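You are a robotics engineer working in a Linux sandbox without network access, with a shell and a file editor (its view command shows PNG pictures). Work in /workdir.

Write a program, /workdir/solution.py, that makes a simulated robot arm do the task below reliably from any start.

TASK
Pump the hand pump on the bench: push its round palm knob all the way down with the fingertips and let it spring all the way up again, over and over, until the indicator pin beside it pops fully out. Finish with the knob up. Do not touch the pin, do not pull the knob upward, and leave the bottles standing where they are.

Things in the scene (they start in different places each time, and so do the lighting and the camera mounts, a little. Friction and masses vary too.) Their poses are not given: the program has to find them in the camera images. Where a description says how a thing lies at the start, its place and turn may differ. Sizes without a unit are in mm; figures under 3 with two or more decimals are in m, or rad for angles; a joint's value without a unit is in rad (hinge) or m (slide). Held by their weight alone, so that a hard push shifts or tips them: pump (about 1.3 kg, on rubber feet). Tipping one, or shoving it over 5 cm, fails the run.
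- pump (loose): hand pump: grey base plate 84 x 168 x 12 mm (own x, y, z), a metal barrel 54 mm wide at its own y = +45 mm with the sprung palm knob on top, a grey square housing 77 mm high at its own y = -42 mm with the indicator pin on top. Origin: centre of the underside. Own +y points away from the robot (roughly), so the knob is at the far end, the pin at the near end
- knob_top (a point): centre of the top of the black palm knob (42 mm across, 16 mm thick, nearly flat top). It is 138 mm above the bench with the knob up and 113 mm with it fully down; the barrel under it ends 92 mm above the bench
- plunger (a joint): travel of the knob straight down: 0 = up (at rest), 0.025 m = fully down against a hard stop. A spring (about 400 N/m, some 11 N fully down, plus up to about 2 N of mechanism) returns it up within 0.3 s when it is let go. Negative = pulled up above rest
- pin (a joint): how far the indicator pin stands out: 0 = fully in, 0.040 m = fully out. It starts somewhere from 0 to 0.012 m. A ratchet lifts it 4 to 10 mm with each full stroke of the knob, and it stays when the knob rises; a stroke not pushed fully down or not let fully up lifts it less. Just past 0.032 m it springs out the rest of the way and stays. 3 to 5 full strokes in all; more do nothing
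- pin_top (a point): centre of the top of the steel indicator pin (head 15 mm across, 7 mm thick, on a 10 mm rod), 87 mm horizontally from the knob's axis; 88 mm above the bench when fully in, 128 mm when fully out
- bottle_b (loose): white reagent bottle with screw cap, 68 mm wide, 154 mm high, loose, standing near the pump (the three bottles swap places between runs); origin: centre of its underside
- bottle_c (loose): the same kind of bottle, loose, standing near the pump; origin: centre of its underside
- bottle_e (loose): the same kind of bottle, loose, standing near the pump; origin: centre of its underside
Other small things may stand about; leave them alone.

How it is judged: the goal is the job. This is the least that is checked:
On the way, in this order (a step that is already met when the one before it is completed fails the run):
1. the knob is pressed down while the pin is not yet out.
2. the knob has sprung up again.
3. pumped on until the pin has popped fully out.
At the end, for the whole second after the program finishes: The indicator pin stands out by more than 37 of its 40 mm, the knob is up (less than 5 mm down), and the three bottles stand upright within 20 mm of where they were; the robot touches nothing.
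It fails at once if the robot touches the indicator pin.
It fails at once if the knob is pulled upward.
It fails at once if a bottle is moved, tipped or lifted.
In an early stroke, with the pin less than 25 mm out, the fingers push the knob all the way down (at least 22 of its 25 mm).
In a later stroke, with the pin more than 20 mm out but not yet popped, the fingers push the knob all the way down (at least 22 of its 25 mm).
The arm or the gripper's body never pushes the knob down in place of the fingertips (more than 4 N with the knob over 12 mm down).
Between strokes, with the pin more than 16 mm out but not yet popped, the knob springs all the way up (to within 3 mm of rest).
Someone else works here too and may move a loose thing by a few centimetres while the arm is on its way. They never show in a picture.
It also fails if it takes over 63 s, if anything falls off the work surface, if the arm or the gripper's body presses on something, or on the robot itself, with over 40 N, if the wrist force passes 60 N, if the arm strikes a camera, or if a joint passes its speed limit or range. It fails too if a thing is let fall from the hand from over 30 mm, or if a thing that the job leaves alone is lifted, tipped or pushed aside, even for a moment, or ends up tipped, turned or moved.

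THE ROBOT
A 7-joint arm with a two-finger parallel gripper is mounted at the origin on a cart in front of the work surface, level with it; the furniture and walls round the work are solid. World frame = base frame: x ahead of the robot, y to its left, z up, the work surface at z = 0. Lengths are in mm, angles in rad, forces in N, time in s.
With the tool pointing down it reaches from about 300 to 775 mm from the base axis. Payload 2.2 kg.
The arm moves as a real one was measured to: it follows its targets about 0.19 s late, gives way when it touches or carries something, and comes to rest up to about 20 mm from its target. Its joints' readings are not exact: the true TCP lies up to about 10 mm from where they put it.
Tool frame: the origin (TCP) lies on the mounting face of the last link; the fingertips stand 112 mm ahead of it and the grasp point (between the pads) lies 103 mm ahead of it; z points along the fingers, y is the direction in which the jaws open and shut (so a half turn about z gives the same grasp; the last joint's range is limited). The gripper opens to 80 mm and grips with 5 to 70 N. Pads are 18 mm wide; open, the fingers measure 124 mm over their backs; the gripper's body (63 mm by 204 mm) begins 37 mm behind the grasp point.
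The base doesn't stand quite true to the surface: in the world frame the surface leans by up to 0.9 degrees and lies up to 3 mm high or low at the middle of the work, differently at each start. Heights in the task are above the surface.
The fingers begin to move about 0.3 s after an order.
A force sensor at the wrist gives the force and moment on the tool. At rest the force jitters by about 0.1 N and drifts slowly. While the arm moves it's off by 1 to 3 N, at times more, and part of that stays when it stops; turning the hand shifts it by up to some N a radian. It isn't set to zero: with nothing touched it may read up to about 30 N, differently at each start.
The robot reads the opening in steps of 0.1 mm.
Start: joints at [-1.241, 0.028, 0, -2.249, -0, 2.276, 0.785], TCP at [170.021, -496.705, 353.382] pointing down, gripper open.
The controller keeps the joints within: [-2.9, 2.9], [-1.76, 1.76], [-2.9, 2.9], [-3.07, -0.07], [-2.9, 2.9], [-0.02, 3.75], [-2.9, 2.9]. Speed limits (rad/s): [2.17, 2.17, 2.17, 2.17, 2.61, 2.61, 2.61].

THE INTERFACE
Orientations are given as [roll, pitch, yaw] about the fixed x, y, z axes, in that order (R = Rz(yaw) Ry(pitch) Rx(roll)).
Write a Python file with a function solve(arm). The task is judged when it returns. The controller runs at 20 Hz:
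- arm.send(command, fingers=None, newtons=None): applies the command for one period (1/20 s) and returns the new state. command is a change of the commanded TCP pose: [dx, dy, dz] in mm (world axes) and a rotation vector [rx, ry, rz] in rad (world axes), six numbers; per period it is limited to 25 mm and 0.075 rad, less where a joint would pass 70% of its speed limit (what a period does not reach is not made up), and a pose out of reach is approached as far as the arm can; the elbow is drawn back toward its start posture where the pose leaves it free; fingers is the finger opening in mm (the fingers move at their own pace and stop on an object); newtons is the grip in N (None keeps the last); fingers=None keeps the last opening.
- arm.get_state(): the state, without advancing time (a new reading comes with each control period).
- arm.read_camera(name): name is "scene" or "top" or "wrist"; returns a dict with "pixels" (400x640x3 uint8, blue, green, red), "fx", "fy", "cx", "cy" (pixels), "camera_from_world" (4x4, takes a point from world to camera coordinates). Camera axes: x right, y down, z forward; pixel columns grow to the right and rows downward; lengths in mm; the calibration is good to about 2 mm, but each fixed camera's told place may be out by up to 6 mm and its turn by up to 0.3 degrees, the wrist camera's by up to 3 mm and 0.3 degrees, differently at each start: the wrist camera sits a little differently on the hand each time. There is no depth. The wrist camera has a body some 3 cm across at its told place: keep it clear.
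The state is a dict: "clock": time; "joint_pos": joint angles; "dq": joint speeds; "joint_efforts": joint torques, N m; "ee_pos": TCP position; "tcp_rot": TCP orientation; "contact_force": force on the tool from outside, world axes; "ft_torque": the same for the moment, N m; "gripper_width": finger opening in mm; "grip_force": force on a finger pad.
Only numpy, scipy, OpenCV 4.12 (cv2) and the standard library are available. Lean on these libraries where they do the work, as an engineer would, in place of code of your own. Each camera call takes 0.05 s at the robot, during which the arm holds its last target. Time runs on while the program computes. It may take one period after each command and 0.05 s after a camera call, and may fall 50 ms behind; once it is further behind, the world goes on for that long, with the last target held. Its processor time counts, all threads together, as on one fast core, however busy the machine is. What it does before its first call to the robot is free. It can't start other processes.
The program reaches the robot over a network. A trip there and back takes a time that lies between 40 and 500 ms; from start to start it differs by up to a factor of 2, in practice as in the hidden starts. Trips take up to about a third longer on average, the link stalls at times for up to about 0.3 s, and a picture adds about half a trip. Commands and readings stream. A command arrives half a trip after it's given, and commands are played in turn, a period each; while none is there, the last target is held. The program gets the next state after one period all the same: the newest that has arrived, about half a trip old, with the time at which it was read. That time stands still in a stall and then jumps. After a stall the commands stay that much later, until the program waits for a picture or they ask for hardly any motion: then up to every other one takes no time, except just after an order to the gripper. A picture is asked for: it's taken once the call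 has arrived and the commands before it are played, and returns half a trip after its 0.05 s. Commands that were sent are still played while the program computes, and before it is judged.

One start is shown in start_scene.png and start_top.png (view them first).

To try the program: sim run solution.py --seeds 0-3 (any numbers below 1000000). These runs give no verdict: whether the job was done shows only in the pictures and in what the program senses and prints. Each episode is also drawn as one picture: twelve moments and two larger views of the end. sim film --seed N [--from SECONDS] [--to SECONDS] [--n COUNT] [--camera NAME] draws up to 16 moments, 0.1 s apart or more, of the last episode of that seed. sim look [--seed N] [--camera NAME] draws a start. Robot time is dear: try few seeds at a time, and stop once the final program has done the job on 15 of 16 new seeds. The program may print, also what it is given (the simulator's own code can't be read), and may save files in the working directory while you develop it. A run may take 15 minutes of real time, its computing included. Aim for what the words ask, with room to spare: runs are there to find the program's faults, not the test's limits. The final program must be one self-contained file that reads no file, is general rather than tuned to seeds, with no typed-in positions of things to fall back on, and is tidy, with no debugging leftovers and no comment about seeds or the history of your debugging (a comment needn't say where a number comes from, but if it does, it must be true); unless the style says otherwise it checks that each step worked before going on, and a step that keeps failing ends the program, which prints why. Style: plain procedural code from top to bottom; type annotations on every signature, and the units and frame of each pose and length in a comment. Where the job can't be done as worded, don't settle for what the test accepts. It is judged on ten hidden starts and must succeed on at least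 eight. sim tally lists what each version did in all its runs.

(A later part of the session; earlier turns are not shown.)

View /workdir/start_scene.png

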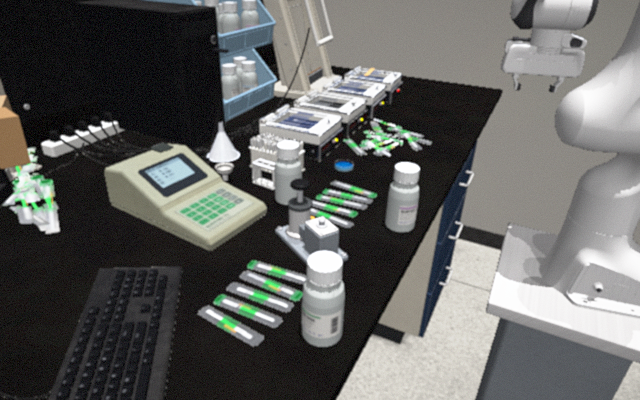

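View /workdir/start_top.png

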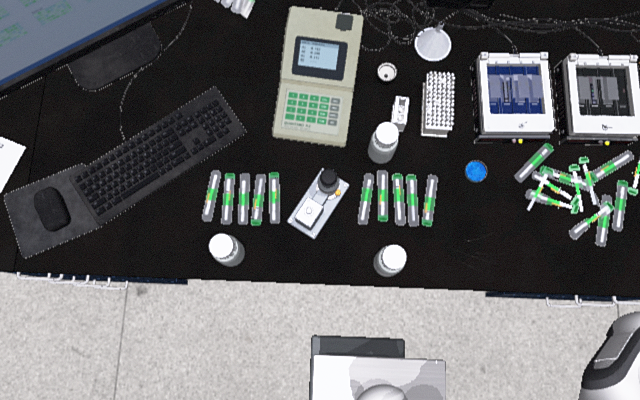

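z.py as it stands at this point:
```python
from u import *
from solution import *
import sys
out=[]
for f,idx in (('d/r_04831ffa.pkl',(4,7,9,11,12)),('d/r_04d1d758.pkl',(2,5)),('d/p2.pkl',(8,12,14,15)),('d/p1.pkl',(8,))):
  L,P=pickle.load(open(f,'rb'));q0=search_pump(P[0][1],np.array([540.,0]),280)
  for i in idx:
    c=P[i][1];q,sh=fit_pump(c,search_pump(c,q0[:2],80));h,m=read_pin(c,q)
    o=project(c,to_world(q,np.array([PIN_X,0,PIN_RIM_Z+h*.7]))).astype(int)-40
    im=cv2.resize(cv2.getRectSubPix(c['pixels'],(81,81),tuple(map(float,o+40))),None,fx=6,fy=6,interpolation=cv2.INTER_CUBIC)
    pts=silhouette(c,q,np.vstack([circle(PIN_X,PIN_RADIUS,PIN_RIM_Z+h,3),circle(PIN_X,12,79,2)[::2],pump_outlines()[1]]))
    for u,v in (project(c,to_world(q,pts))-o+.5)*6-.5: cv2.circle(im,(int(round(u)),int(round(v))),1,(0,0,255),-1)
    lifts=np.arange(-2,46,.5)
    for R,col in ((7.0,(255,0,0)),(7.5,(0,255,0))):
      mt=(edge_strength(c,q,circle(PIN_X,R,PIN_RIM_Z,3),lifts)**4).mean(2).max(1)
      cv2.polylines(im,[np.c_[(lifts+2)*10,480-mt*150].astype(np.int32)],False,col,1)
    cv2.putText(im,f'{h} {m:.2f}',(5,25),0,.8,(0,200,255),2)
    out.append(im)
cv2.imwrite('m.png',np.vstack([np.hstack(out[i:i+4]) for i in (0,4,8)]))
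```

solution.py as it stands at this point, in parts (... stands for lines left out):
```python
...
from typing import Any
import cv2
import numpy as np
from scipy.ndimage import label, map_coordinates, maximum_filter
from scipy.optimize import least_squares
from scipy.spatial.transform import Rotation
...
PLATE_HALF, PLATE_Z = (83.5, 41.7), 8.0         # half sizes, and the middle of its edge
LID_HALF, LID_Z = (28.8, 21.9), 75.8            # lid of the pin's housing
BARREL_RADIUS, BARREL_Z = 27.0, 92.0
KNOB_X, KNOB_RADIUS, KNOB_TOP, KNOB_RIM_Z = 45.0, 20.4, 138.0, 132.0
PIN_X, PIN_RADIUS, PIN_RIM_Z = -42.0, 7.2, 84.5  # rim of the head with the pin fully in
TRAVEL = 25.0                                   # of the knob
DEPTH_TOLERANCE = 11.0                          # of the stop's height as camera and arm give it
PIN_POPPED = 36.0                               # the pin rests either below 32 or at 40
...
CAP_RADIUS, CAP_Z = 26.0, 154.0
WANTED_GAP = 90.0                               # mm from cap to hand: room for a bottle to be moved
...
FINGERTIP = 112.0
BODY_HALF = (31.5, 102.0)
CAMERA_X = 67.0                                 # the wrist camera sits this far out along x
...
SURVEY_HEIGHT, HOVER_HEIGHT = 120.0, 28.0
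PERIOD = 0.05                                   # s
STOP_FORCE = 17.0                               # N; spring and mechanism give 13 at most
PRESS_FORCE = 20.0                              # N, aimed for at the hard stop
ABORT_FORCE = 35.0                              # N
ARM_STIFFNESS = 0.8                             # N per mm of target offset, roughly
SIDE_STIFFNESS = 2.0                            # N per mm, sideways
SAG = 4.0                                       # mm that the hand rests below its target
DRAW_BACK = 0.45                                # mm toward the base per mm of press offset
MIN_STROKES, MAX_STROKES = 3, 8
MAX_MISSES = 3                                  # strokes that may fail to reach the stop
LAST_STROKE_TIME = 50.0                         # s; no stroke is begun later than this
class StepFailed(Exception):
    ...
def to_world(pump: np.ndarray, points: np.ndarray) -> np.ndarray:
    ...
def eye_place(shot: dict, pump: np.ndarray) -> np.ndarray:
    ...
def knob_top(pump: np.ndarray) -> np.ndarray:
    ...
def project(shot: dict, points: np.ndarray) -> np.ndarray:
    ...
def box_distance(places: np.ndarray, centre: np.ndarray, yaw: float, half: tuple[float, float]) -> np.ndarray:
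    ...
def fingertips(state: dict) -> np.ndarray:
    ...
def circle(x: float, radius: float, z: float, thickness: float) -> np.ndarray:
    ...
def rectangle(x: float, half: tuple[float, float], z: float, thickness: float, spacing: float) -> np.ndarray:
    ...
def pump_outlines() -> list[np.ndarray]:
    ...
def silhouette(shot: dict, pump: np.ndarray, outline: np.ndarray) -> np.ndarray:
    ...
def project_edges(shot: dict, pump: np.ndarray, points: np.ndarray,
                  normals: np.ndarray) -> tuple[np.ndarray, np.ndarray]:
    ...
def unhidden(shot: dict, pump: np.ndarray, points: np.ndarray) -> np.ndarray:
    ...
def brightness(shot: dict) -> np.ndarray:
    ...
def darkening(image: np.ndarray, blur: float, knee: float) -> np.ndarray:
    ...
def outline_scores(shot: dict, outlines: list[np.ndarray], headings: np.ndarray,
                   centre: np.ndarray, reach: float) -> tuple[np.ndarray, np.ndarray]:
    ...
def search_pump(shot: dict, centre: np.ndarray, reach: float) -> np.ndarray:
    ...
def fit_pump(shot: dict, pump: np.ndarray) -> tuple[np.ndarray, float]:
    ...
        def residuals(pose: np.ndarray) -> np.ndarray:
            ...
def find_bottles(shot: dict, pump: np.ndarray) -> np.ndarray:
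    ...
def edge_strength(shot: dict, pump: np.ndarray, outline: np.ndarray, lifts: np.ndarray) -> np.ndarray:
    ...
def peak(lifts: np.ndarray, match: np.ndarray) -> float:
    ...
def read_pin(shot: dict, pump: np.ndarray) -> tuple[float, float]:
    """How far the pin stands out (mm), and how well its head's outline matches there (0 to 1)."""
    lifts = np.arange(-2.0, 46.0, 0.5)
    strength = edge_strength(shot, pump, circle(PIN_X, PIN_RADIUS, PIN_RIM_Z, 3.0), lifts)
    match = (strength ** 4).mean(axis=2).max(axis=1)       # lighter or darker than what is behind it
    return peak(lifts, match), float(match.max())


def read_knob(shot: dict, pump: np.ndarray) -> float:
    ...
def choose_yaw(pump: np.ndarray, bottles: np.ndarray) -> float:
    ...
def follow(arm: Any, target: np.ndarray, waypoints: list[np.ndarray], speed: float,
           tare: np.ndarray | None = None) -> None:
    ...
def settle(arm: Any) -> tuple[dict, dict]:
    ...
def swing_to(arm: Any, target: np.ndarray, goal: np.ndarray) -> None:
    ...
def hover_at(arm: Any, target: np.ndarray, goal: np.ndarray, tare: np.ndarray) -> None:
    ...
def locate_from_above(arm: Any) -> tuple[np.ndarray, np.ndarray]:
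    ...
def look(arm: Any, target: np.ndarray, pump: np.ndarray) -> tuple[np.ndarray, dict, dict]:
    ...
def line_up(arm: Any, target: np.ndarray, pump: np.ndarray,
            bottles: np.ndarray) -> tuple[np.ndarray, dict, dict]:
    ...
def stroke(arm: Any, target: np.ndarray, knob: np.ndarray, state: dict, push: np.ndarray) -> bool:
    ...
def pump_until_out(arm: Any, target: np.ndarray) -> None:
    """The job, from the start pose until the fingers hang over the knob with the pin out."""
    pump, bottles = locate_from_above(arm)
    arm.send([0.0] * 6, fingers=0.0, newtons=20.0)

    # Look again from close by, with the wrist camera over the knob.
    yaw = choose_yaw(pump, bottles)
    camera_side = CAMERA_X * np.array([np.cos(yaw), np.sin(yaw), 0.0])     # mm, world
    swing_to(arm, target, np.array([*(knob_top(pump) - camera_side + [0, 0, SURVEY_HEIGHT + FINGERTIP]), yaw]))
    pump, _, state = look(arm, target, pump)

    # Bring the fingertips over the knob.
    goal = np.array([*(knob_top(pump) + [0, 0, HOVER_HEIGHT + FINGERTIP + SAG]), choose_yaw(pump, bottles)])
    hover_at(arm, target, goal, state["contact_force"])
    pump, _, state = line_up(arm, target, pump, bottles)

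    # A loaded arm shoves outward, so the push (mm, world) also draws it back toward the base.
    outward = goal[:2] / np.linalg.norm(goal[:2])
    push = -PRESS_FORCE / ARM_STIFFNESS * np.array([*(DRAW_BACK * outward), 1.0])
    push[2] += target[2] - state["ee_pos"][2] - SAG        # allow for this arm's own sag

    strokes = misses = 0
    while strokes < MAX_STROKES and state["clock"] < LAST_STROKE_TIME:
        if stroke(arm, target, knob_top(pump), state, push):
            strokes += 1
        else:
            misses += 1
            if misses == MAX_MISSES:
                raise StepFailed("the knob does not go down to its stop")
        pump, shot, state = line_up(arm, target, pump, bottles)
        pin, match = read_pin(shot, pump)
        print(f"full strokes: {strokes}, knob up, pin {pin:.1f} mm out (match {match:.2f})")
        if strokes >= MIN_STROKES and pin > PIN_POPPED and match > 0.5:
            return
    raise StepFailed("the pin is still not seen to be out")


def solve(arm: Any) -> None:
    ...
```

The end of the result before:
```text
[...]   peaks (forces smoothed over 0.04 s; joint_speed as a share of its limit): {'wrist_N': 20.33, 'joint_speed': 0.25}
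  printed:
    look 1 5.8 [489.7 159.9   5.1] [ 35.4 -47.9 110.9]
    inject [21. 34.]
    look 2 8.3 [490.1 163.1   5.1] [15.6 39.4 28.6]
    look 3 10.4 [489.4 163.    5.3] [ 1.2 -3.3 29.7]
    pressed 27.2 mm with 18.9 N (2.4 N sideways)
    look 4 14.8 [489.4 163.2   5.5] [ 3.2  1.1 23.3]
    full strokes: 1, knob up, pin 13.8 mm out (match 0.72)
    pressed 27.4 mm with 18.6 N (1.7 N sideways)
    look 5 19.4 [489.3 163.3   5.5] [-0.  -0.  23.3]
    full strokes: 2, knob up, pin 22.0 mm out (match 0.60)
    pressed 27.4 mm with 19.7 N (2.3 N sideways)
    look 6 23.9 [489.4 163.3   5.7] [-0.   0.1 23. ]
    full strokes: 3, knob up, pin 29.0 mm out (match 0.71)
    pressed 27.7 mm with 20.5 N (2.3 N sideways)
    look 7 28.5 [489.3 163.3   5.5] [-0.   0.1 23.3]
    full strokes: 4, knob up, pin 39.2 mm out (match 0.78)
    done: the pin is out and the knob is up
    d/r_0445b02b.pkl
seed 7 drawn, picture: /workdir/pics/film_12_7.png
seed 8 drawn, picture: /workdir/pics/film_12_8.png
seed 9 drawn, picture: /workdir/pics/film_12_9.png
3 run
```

```bash
cd /workdir; sed -i "s#for f,idx in .*#for f,idx in (('d/r_04c45251.pkl',(3,5,7,9,11)),('d/r_0445b02b.pkl',(7,9,11)),('d/r_04d1d758.pkl',(7,9,11)),('d/r_04574400.pkl',(8,))):#; s/np.array(\[540.,0\])/np.array([540.,0,0])/; s/q0\[:2\]/q0[:3]+[0,0,5]/; s/((7.0,(255,0,0)),(7.5,(0,255,0)))/((7.2,(0,255,0)),)/" z.py; python3 z.py
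```

View /workdir/m.png

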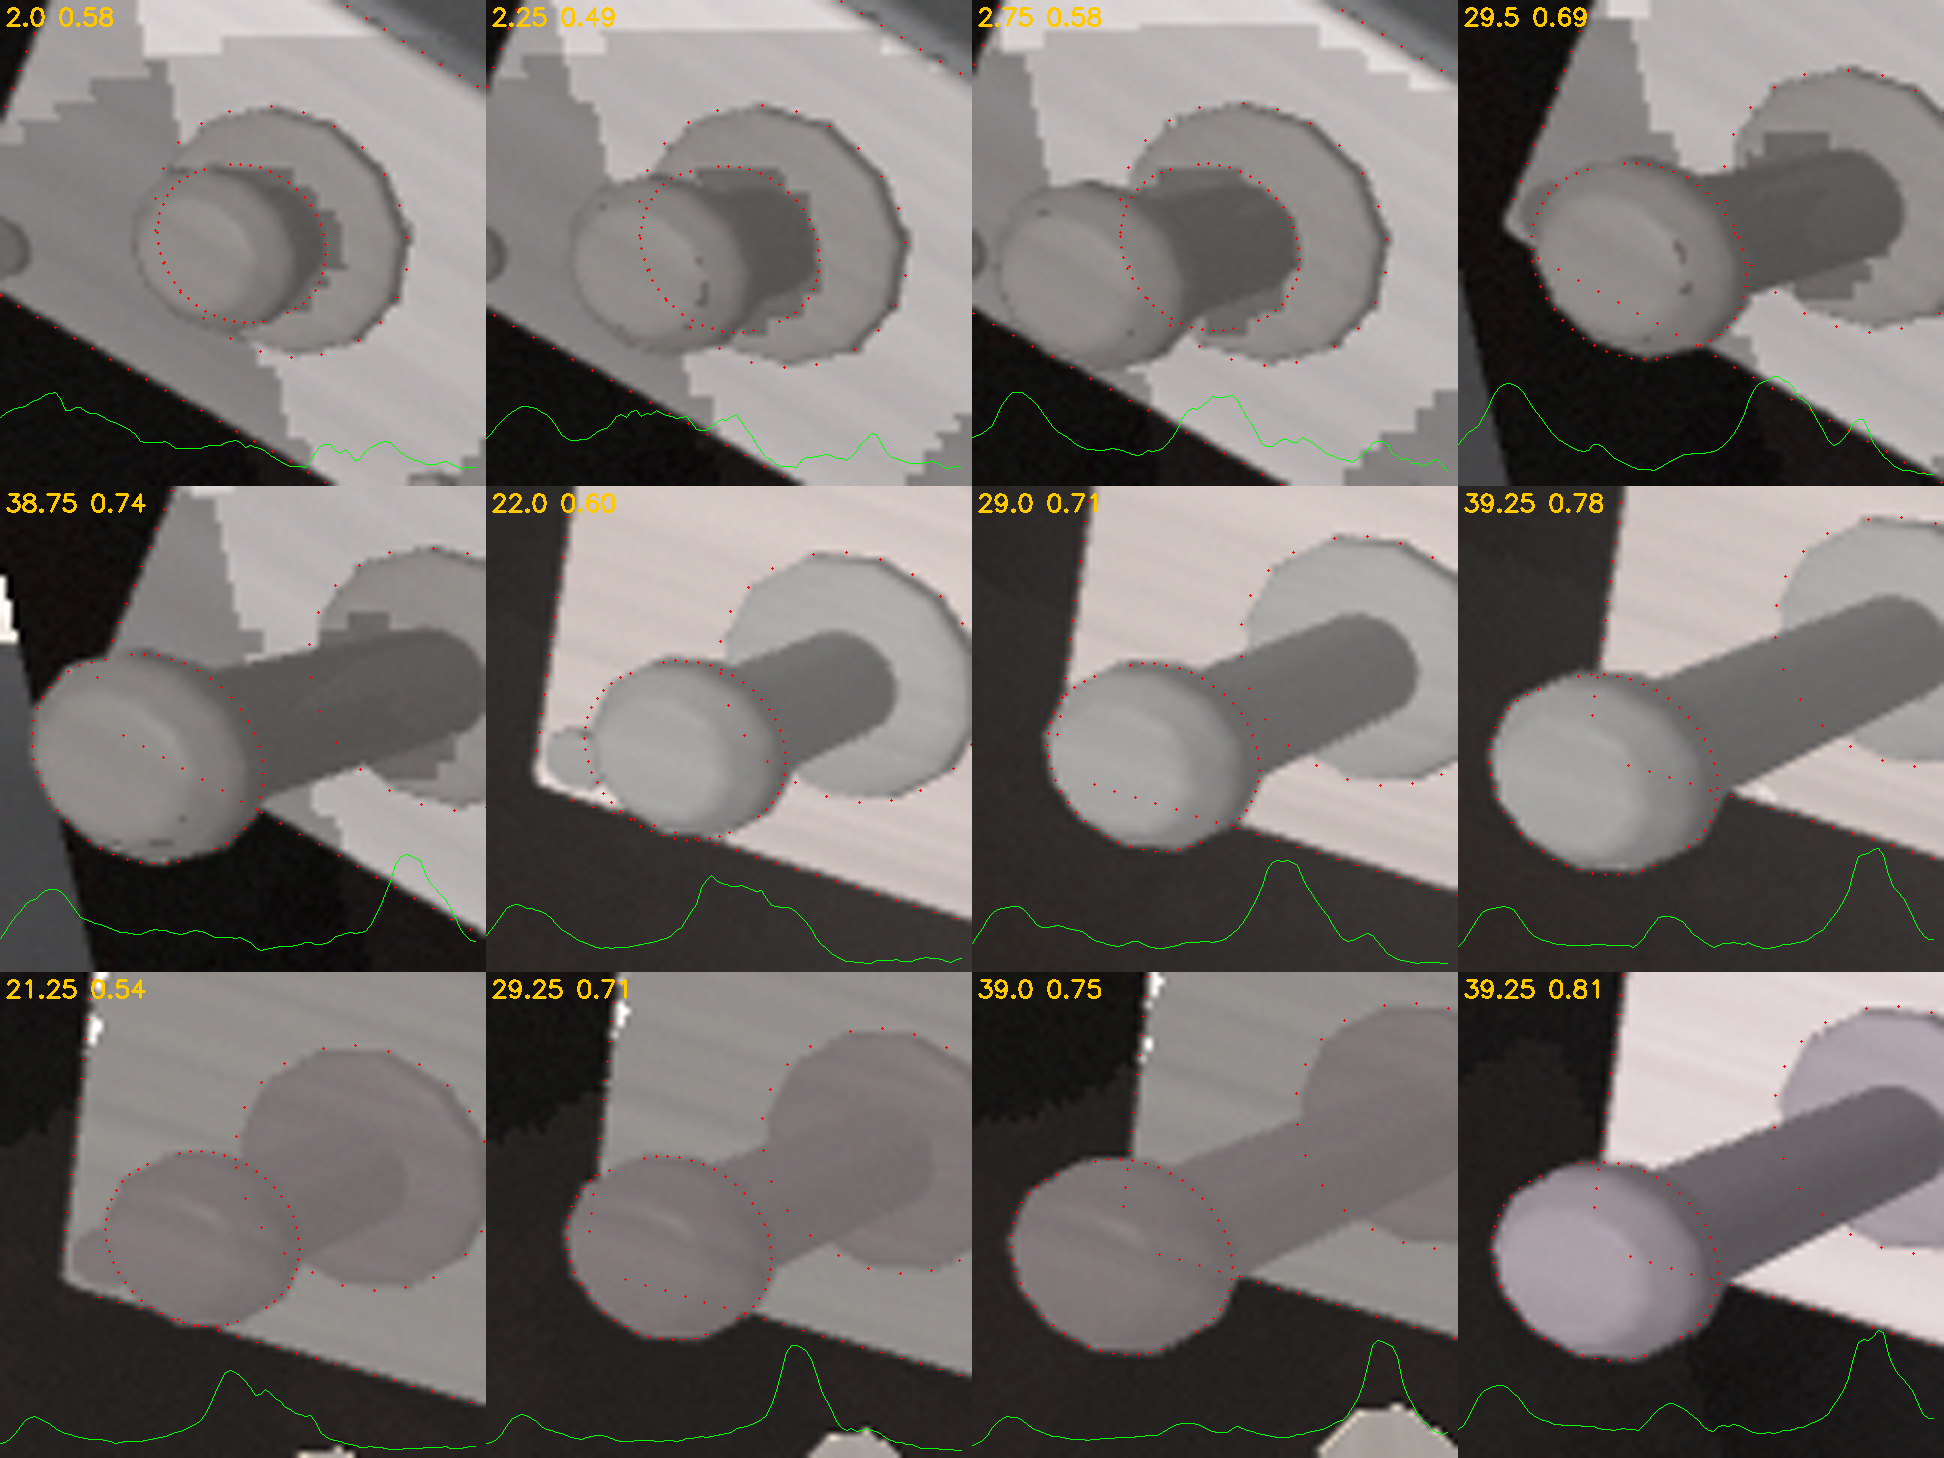

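```bash
cd /workdir; python3 - <<'E'
s=open('solution.py').read()
s=s.replace("    lifts = np.arange(-2.0, 46.0, 0.5)\n","    lifts = np.arange(7.0, 46.0, 0.5)                      # any lower, the rod's foot looks like the head\n")
s=s.replace('"""How far the pin stands out (mm), and how','"""How far the pin stands out (mm, 7 at least), and how').replace("match > 0.5:","match > 0.6:")
open('solution.py','w').write(s)
E
python3 z.py; awk 'length>115' solution.py; sim run solution.py --seeds 100-107
```

```text
seed 100: ran (28.1 s, 0.42 s of it while the program computed)
  peaks (forces smoothed over 0.04 s; joint_speed as a share of its limit): {'wrist_N': 20.53, 'joint_speed': 0.24}
  printed:
    pressed 27.0 mm with 19.7 N (3.4 N sideways)
    full strokes: 1, knob up, pin 14.0 mm out (match 0.79)
    pressed 26.8 mm with 19.6 N (2.2 N sideways)
    full strokes: 2, knob up, pin 22.0 mm out (match 0.68)
    pressed 26.7 mm with 18.9 N (1.8 N sideways)
    full strokes: 3, knob up, pin 29.0 mm out (match 0.81)
    pressed 27.1 mm with 20.7 N (2.1 N sideways)
    full strokes: 4, knob up, pin 39.2 mm out (match 0.88)
    done: the pin is out and the knob is up
seed 101: ran (28.77 s, 0.49 s of it while the program computed)
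  peaks (forces smoothed over 0.04 s; joint_speed as a share of its limit): {'wrist_N': 20.37, 'joint_speed': 0.24}
  printed:
    pressed 27.7 mm with 18.6 N (2.9 N sideways)
    full strokes: 1, knob up, pin 9.8 mm out (match 0.73)
    pressed 28.0 mm with 19.3 N (2.3 N sideways)
    full strokes: 2, knob up, pin 16.8 mm out (match 0.75)
    pressed 27.9 mm with 19.0 N (2.2 N sideways)
    full strokes: 3, knob up, pin 26.8 mm out (match 0.74)
    pressed 28.1 mm with 20.3 N (2.2 N sideways)
    full strokes: 4, knob up, pin 39.2 mm out (match 0.86)
    done: the pin is out and the knob is up
seed 102: ran (27.77 s, 0.45 s of it while the program computed)
  peaks (forces smoothed over 0.04 s; joint_speed as a share of its limit): {'wrist_N': 20.15, 'joint_speed': 0.25}
  printed:
    pressed 24.2 mm with 18.6 N (2.4 N sideways)
    full strokes: 1, knob up, pin 14.5 mm out (match 0.65)
    pressed 24.5 mm with 19.3 N (1.7 N sideways)
    full strokes: 2, knob up, pin 23.5 mm out (match 0.62)
    pressed 24.5 mm with 18.8 N (1.7 N sideways)
    full strokes: 3, knob up, pin 30.8 mm out (match 0.80)
    pressed 24.7 mm with 20.2 N (1.7 N sideways)
    full strokes: 4, knob up, pin 40.5 mm out (match 0.87)
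    done: the pin is out and the knob is up
seed 103: ran (23.18 s, 0.4 s of it while the program computed)
  peaks (forces smoothed over 0.04 s; joint_speed as a share of its limit): {'wrist_N': 19.42, 'joint_speed': 0.24}
  printed:
    pressed 25.7 mm with 18.3 N (2.5 N sideways)
    full strokes: 1, knob up, pin 17.8 mm out (match 0.75)
    pressed 25.9 mm with 19.5 N (2.0 N sideways)
    full strokes: 2, knob up, pin 25.8 mm out (match 0.62)
    pressed 26.0 mm with 19.3 N (2.0 N sideways)
    full strokes: 3, knob up, pin 39.5 mm out (match 0.80)
    done: the pin is out and the knob is up
seed 104: ran (30.53 s, 0.42 s of it while the program computed)
  peaks (forces smoothed over 0.04 s; joint_speed as a share of its limit): {'wrist_N': 20.26, 'joint_speed': 0.22}
  printed:
    pressed 27.6 mm with 18.9 N (5.1 N sideways)
    full strokes: 1, knob up, pin 9.8 mm out (match 0.60)
    pressed 27.7 mm with 17.2 N (1.1 N sideways)
    full strokes: 2, knob up, pin 17.0 mm out (match 0.56)
    pressed 27.6 mm with 19.9 N (1.3 N sideways)
    full strokes: 3, knob up, pin 25.2 mm out (match 0.72)
    pressed 27.8 mm with 20.2 N (1.9 N sideways)
    full strokes: 4, knob up, pin 39.5 mm out (match 0.77)
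    done: the pin is out and the knob is up
seed 105: ran (28.01 s, 0.47 s of it while the program computed)
  peaks (forces smoothed over 0.04 s; joint_speed as a share of its limit): {'wrist_N': 20.26, 'joint_speed': 0.21}
  printed:
    pressed 26.8 mm with 18.4 N (3.7 N sideways)
    full strokes: 1, knob up, pin 13.2 mm out (match 0.70)
    pressed 27.0 mm with 18.4 N (1.2 N sideways)
    full strokes: 2, knob up, pin 21.8 mm out (match 0.60)
    pressed 27.0 mm with 19.0 N (1.5 N sideways)
    full strokes: 3, knob up, pin 30.0 mm out (match 0.73)
    pressed 27.1 mm with 20.5 N (1.9 N sideways)
    full strokes: 4, knob up, pin 39.0 mm out (match 0.78)
    done: the pin is out and the knob is up
seed 106: ran (28.37 s, 0.41 s of it while the program computed)
  peaks (forces smoothed over 0.04 s; joint_speed as a share of its limit): {'wrist_N': 20.14, 'joint_speed': 0.25}
  printed:
    pressed 28.0 mm with 18.5 N (3.0 N sideways)
    full strokes: 1, knob up, pin 14.0 mm out (match 0.53)
    pressed 28.1 mm with 19.7 N (2.7 N sideways)
    full strokes: 2, knob up, pin 26.2 mm out (match 0.55)
    pressed 27.9 mm with 18.9 N (1.7 N sideways)
    full strokes: 3, knob up, pin 29.8 mm out (match 0.70)
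    pressed 28.2 mm with 20.3 N (2.3 N sideways)
    full strokes: 4, knob up, pin 39.5 mm out (match 0.73)
    done: the pin is out and the knob is up
seed 107: ran (27.91 s, 0.5 s of it while the program computed)
  peaks (forces smoothed over 0.04 s; joint_speed as a share of its limit): {'wrist_N': 20.65, 'joint_speed': 0.25}
  printed:
    pressed 26.0 mm with 18.7 N (2.8 N sideways)
    full strokes: 1, knob up, pin 10.2 mm out (match 0.56)
    pressed 25.9 mm with 19.3 N (1.7 N sideways)
    full strokes: 2, knob up, pin 22.0 mm out (match 0.56)
    pressed 26.0 mm with 19.1 N (1.8 N sideways)
    full strokes: 3, knob up, pin 25.8 mm out (match 0.73)
    pressed 26.1 mm with 20.5 N (2.1 N sideways)
    full strokes: 4, knob up, pin 40.2 mm out (match 0.82)
    done: the pin is out and the knob is up
seed 100 drawn, picture: /workdir/pics/film_20_100.png
seed 101 drawn, picture: /workdir/pics/film_20_101.png
seed 102 drawn, picture: /workdir/pics/film_20_102.png
seed 103 drawn, picture: /workdir/pics/film_20_103.png
seed 104 drawn, picture: /workdir/pics/film_20_104.png
seed 105 drawn, picture: /workdir/pics/film_20_105.png
seed 106 drawn, picture: /workdir/pics/film_20_106.png
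seed 107 drawn, picture: /workdir/pics/film_20_107.png
8 run
```

```bash
cd /workdir; sim run solution.py --seeds 108-115 | grep -v "drawn"; python3 - <<'E'
import cv2,glob,numpy as np
for name,rng in (('a',range(100,108)),('b',range(108,116))):
    rows=[]
    for s in rng:
        im=cv2.imread(glob.glob(f'pics/film_*_{s}.png')[0])
        c=lambda x:cv2.resize(x[50:200,100:250],(300,300),interpolation=cv2.INTER_CUBIC)
        w=im[750:1050,20:400]
        t=np.hstack([c(im[:225,:300]),c(im[450:675,900:]),w]); cv2.putText(t,str(s),(5,25),0,.8,(0,255,255),2); rows.append(t)
    cv2.imwrite(f'{name}.png',np.vstack([np.hstack(rows[i:i+2]) for i in range(0,8,2)]))
E
```

View /workdir/a.png

View /workdir/b.png

```text
seed 108: ran (46.37 s, 0.91 s of it while the program computed)
  peaks (forces smoothed over 0.04 s; joint_speed as a share of its limit): {'wrist_N': 21.54, 'joint_speed': 0.24}
  printed:
    pressed 25.1 mm with 20.9 N (4.6 N sideways)
    full strokes: 1, knob up, pin 15.5 mm out (match 0.52)
    pressed 25.3 mm with 19.8 N (2.2 N sideways)
    full strokes: 2, knob up, pin 23.5 mm out (match 0.59)
    pressed 25.3 mm with 19.1 N (1.6 N sideways)
    full strokes: 3, knob up, pin 32.0 mm out (match 0.51)
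    pressed 25.4 mm with 20.4 N (1.9 N sideways)
    full strokes: 4, knob up, pin 41.8 mm out (match 0.45)
    pressed 25.5 mm with 20.0 N (1.5 N sideways)
    full strokes: 5, knob up, pin 41.8 mm out (match 0.46)
    pressed 25.4 mm with 19.9 N (1.1 N sideways)
    full strokes: 6, knob up, pin 41.8 mm out (match 0.43)
    pressed 25.3 mm with 20.1 N (0.7 N sideways)
    full strokes: 7, knob up, pin 41.8 mm out (match 0.44)
    pressed 25.4 mm with 20.0 N (0.6 N sideways)
    full strokes: 8, knob up, pin 41.8 mm out (match 0.46)
    stopped: the pin is still not seen to be out
seed 109: ran (29.37 s, 0.39 s of it while the program computed)
  peaks (forces smoothed over 0.04 s; joint_speed as a share of its limit): {'wrist_N': 20.68, 'joint_speed': 0.21}
  printed:
    pressed 26.4 mm with 18.0 N (4.4 N sideways)
    full strokes: 1, knob up, pin 9.2 mm out (match 0.72)
    pressed 26.8 mm with 17.5 N (1.2 N sideways)
    full strokes: 2, knob up, pin 17.0 mm out (match 0.68)
    pressed 27.0 mm with 19.0 N (1.4 N sideways)
    full strokes: 3, knob up, pin 25.8 mm out (match 0.70)
    pressed 27.2 mm with 20.7 N (1.8 N sideways)
    full strokes: 4, knob up, pin 39.0 mm out (match 0.78)
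    done: the pin is out and the knob is up
seed 110: ran (29.17 s, 0.43 s of it while the program computed)
  peaks (forces smoothed over 0.04 s; joint_speed as a share of its limit): {'wrist_N': 20.93, 'joint_speed': 0.25}
  printed:
    pressed 27.9 mm with 17.7 N (2.5 N sideways)
    full strokes: 1, knob up, pin 14.5 mm out (match 0.60)
    pressed 28.6 mm with 19.2 N (2.5 N sideways)
    full strokes: 2, knob up, pin 23.0 mm out (match 0.64)
    pressed 28.5 mm with 18.5 N (2.0 N sideways)
    full strokes: 3, knob up, pin 30.2 mm out (match 0.80)
    pressed 28.7 mm with 21.0 N (2.5 N sideways)
    full strokes: 4, knob up, pin 39.8 mm out (match 0.85)
    done: the pin is out and the knob is up
seed 111: ran (28.37 s, 0.45 s of it while the program computed)
  peaks (forces smoothed over 0.04 s; joint_speed as a share of its limit): {'wrist_N': 20.14, 'joint_speed': 0.22}
  printed:
    pressed 26.7 mm with 17.6 N (2.8 N sideways)
    full strokes: 1, knob up, pin 12.8 mm out (match 0.61)
    pressed 27.3 mm with 18.2 N (1.0 N sideways)
    full strokes: 2, knob up, pin 21.5 mm out (match 0.58)
    pressed 27.3 mm with 18.7 N (1.4 N sideways)
    full strokes: 3, knob up, pin 29.0 mm out (match 0.74)
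    pressed 27.5 mm with 20.4 N (1.7 N sideways)
    full strokes: 4, knob up, pin 39.2 mm out (match 0.81)
    done: the pin is out and the knob is up
seed 112: ran (22.74 s, 0.44 s of it while the program computed)
  peaks (forces smoothed over 0.04 s; joint_speed as a share of its limit): {'wrist_N': 19.72, 'joint_speed': 0.22}
  printed:
    pressed 27.3 mm with 18.4 N (3.3 N sideways)
    full strokes: 1, knob up, pin 20.0 mm out (match 0.63)
    pressed 27.2 mm with 19.6 N (2.5 N sideways)
    full strokes: 2, knob up, pin 26.8 mm out (match 0.77)
    pressed 27.6 mm with 18.9 N (1.7 N sideways)
    full strokes: 3, knob up, pin 38.8 mm out (match 0.82)
    done: the pin is out and the knob is up
seed 113: ran (22.74 s, 0.42 s of it while the program computed)
  peaks (forces smoothed over 0.04 s; joint_speed as a share of its limit): {'wrist_N': 19.68, 'joint_speed': 0.23}
  printed:
    pressed 26.6 mm with 18.9 N (3.0 N sideways)
    full strokes: 1, knob up, pin 16.8 mm out (match 0.68)
    pressed 26.6 mm with 19.5 N (2.2 N sideways)
    full strokes: 2, knob up, pin 26.8 mm out (match 0.76)
    pressed 26.8 mm with 19.4 N (1.8 N sideways)
    full strokes: 3, knob up, pin 39.2 mm out (match 0.83)
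    done: the pin is out and the knob is up
seed 114: ran (23.13 s, 0.38 s of it while the program computed)
  peaks (forces smoothed over 0.04 s; joint_speed as a share of its limit): {'wrist_N': 19.96, 'joint_speed': 0.23}
  printed:
    pressed 25.0 mm with 18.8 N (5.6 N sideways)
    full strokes: 1, knob up, pin 19.5 mm out (match 0.69)
    pressed 25.3 mm with 18.6 N (0.9 N sideways)
    full strokes: 2, knob up, pin 27.0 mm out (match 0.76)
    pressed 25.4 mm with 19.6 N (1.7 N sideways)
    full strokes: 3, knob up, pin 39.2 mm out (match 0.85)
    done: the pin is out and the knob is up
seed 115: ran (23.08 s, 0.37 s of it while the program computed)
  peaks (forces smoothed over 0.04 s; joint_speed as a share of its limit): {'wrist_N': 20.24, 'joint_speed': 0.25}
  printed:
    pressed 23.3 mm with 19.9 N (3.1 N sideways)
    full strokes: 1, knob up, pin 18.8 mm out (match 0.69)
    pressed 23.7 mm with 19.2 N (1.4 N sideways)
    full strokes: 2, knob up, pin 26.8 mm out (match 0.78)
    pressed 24.0 mm with 19.6 N (2.0 N sideways)
    full strokes: 3, knob up, pin 39.2 mm out (match 0.84)
    done: the pin is out and the knob is up
8 run
```

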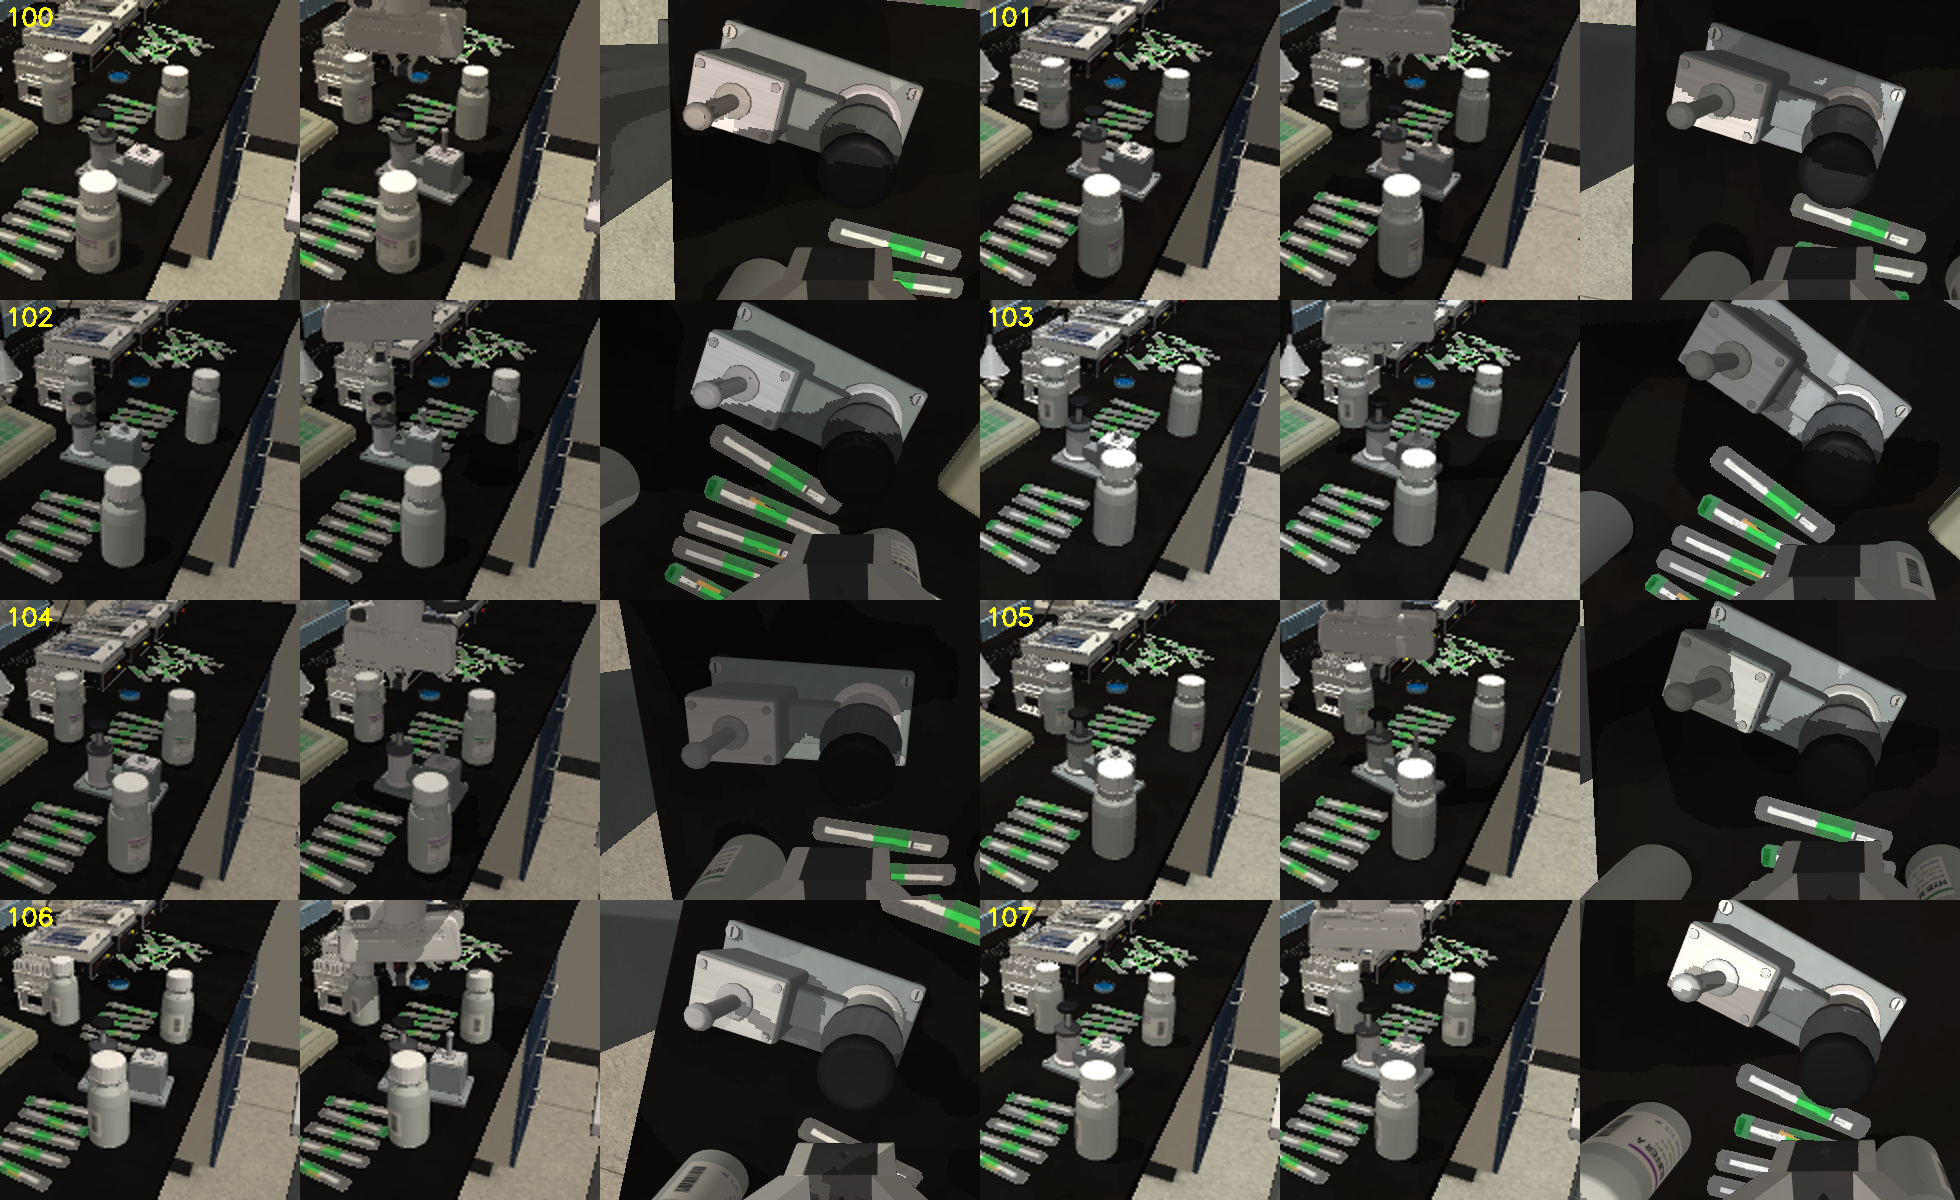

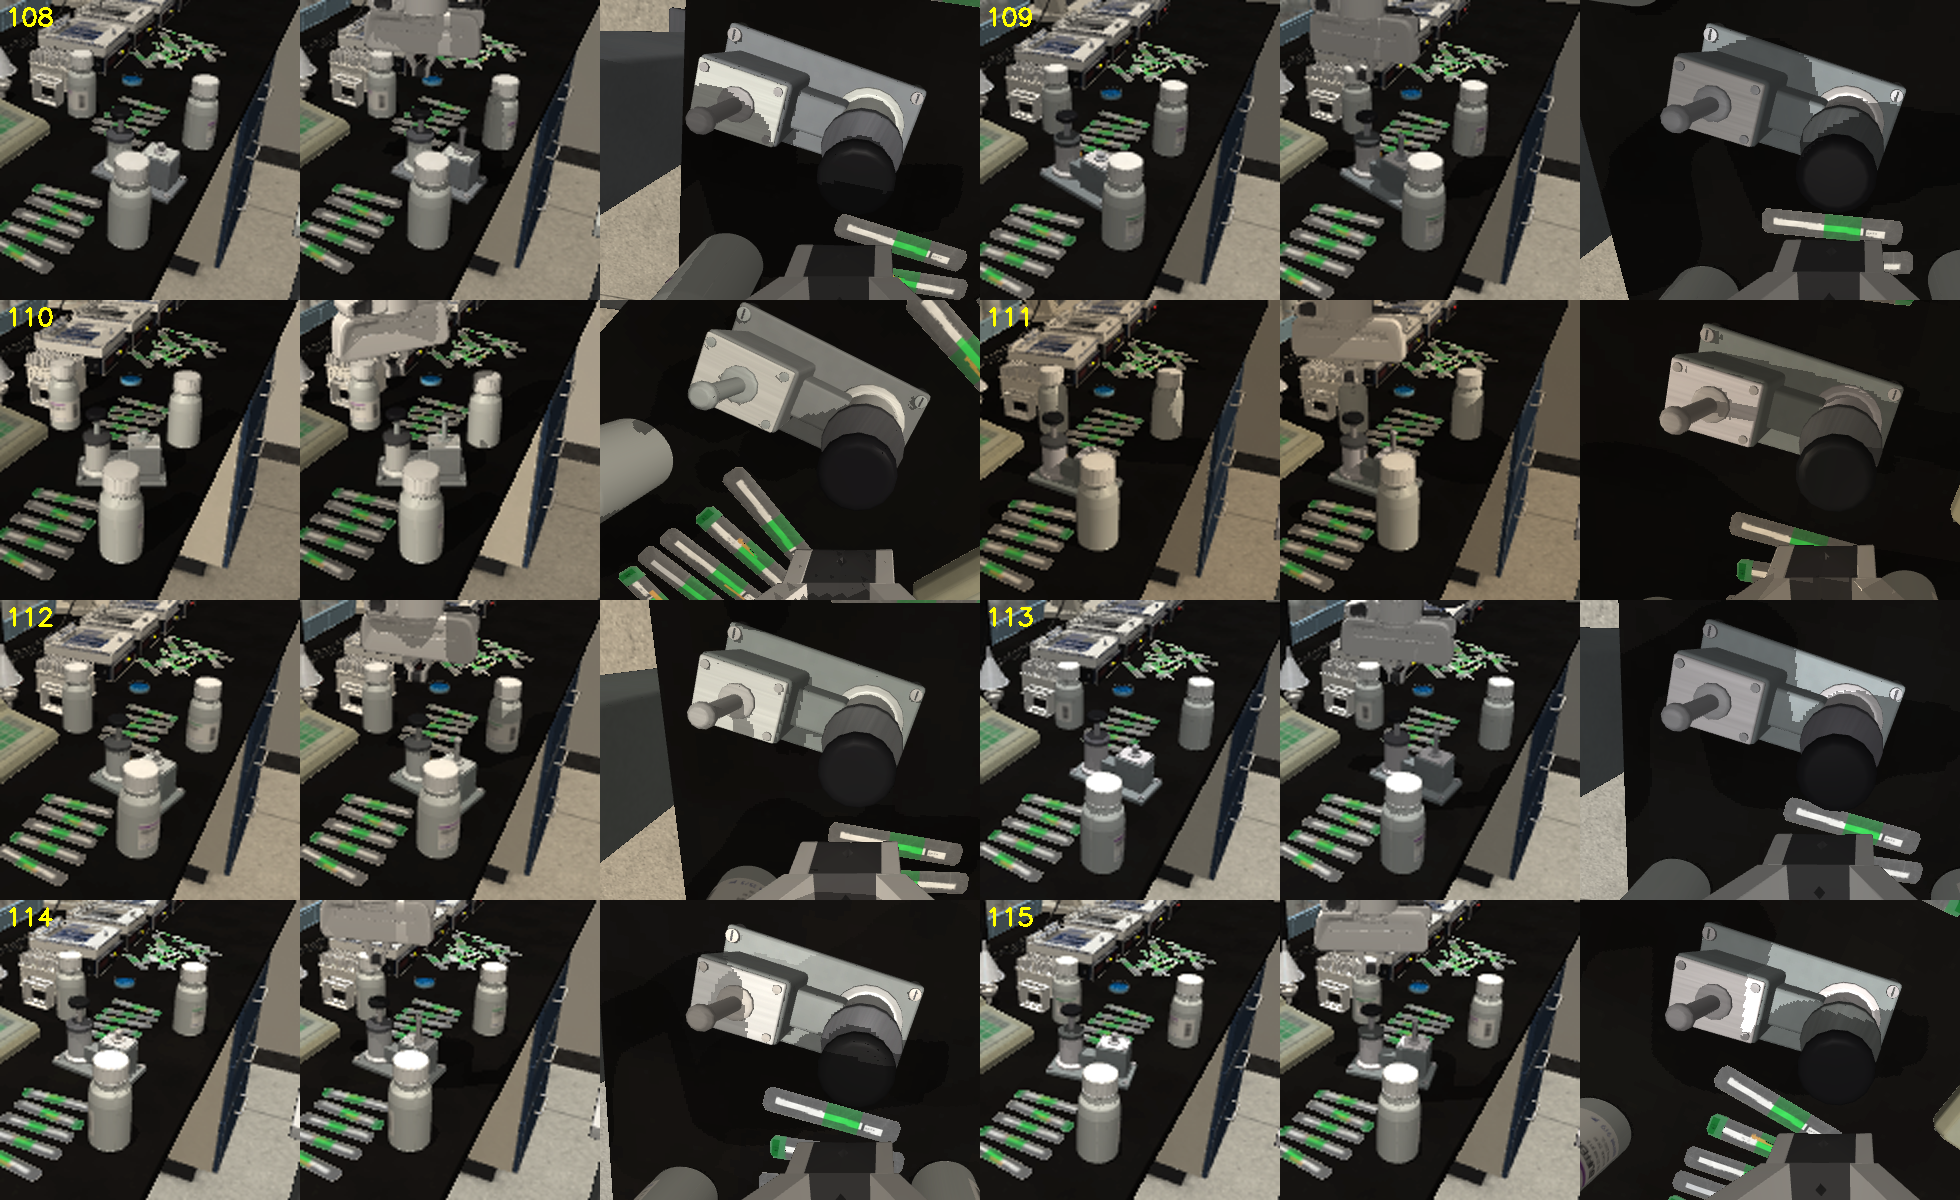

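```bash
cd /workdir; sim film --seed 108 --from 24.5 --to 26.5 --n 4 --camera wrist | tee /tmp/o; cp $(grep -o '/workdir/[^ ]*png' /tmp/o) m.png; sim tally; mkdir -p dev_files; mv probe*.py t1.py u.py v.py z.py cal.py dev.py *.txt a.png b.png d dev_files/; rm -rf __pycache__; ls
```

View /workdir/m.png

```text
picture: /workdir/pics/part_0_108.png
version 1, probe0.py: 1 runs, on seeds 1; peak wrist force 0 N, highest fall 0 mm, largest shift of a thing to be left alone 0 mm
version 2, probe1.py: 1 runs, on seeds 1; peak wrist force 0 N, highest fall 0 mm, largest shift of a thing to be left alone 0 mm
version 3, probe2.py: 1 runs, on seeds 1; peak wrist force 21 N, highest fall 0 mm, largest shift of a thing to be left alone 0 mm
version 4, dev.py: 2 runs, on seeds 2-3; peak wrist force 22 N, highest fall 0 mm, largest shift of a thing to be left alone 0 mm
version 5, dev.py: 4 runs, on seeds 3-6; peak wrist force 22 N, highest fall 0 mm, largest shift of a thing to be left alone 0 mm
version 6, dev.py: 3 runs, on seeds 7-9; peak wrist force 20 N, highest fall 0 mm, largest shift of a thing to be left alone 0 mm
version 7, solution.py as it stands: 16 runs, on seeds 100-115; peak wrist force 22 N, highest fall 0 mm, largest shift of a thing to be left alone 0 mm
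dev_files
m.png
pics
solution.py
start_scene.png
start_top.png
```

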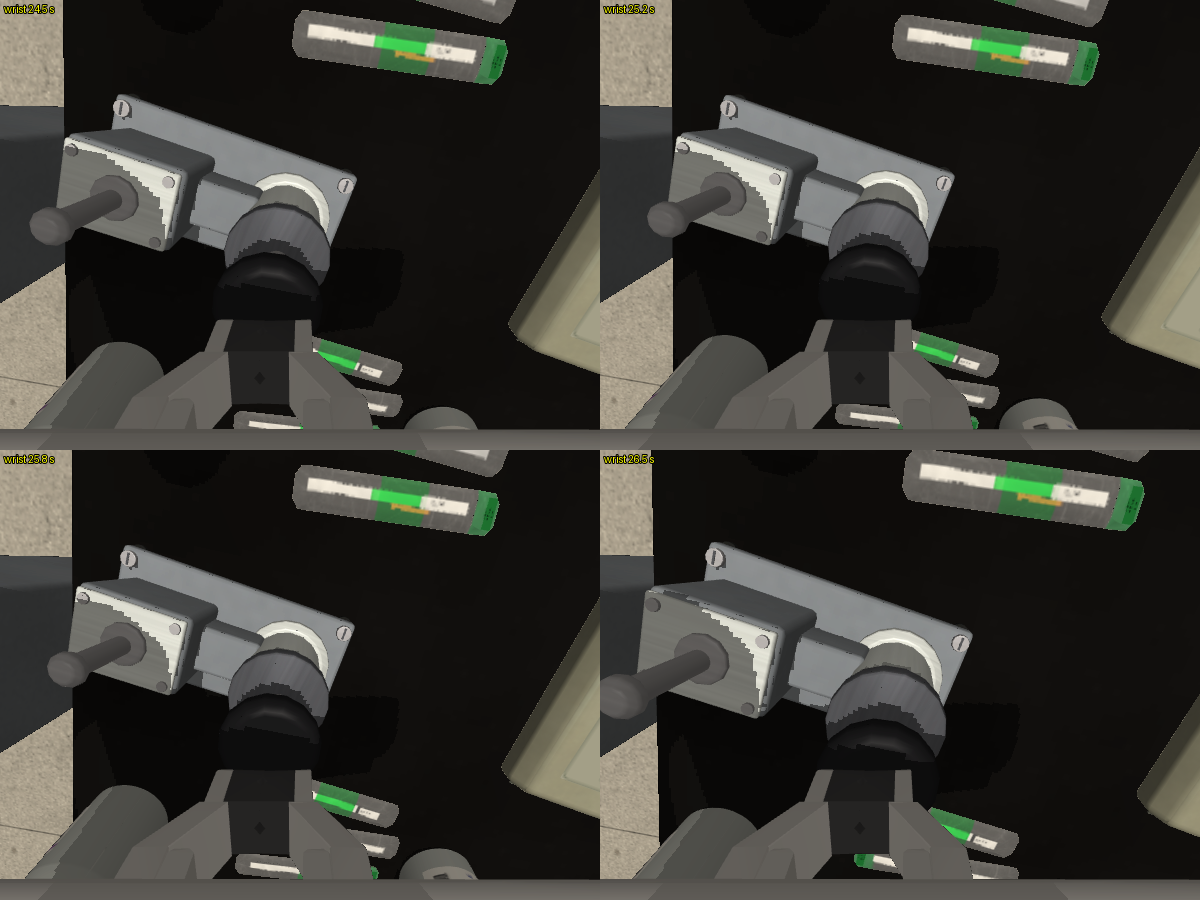

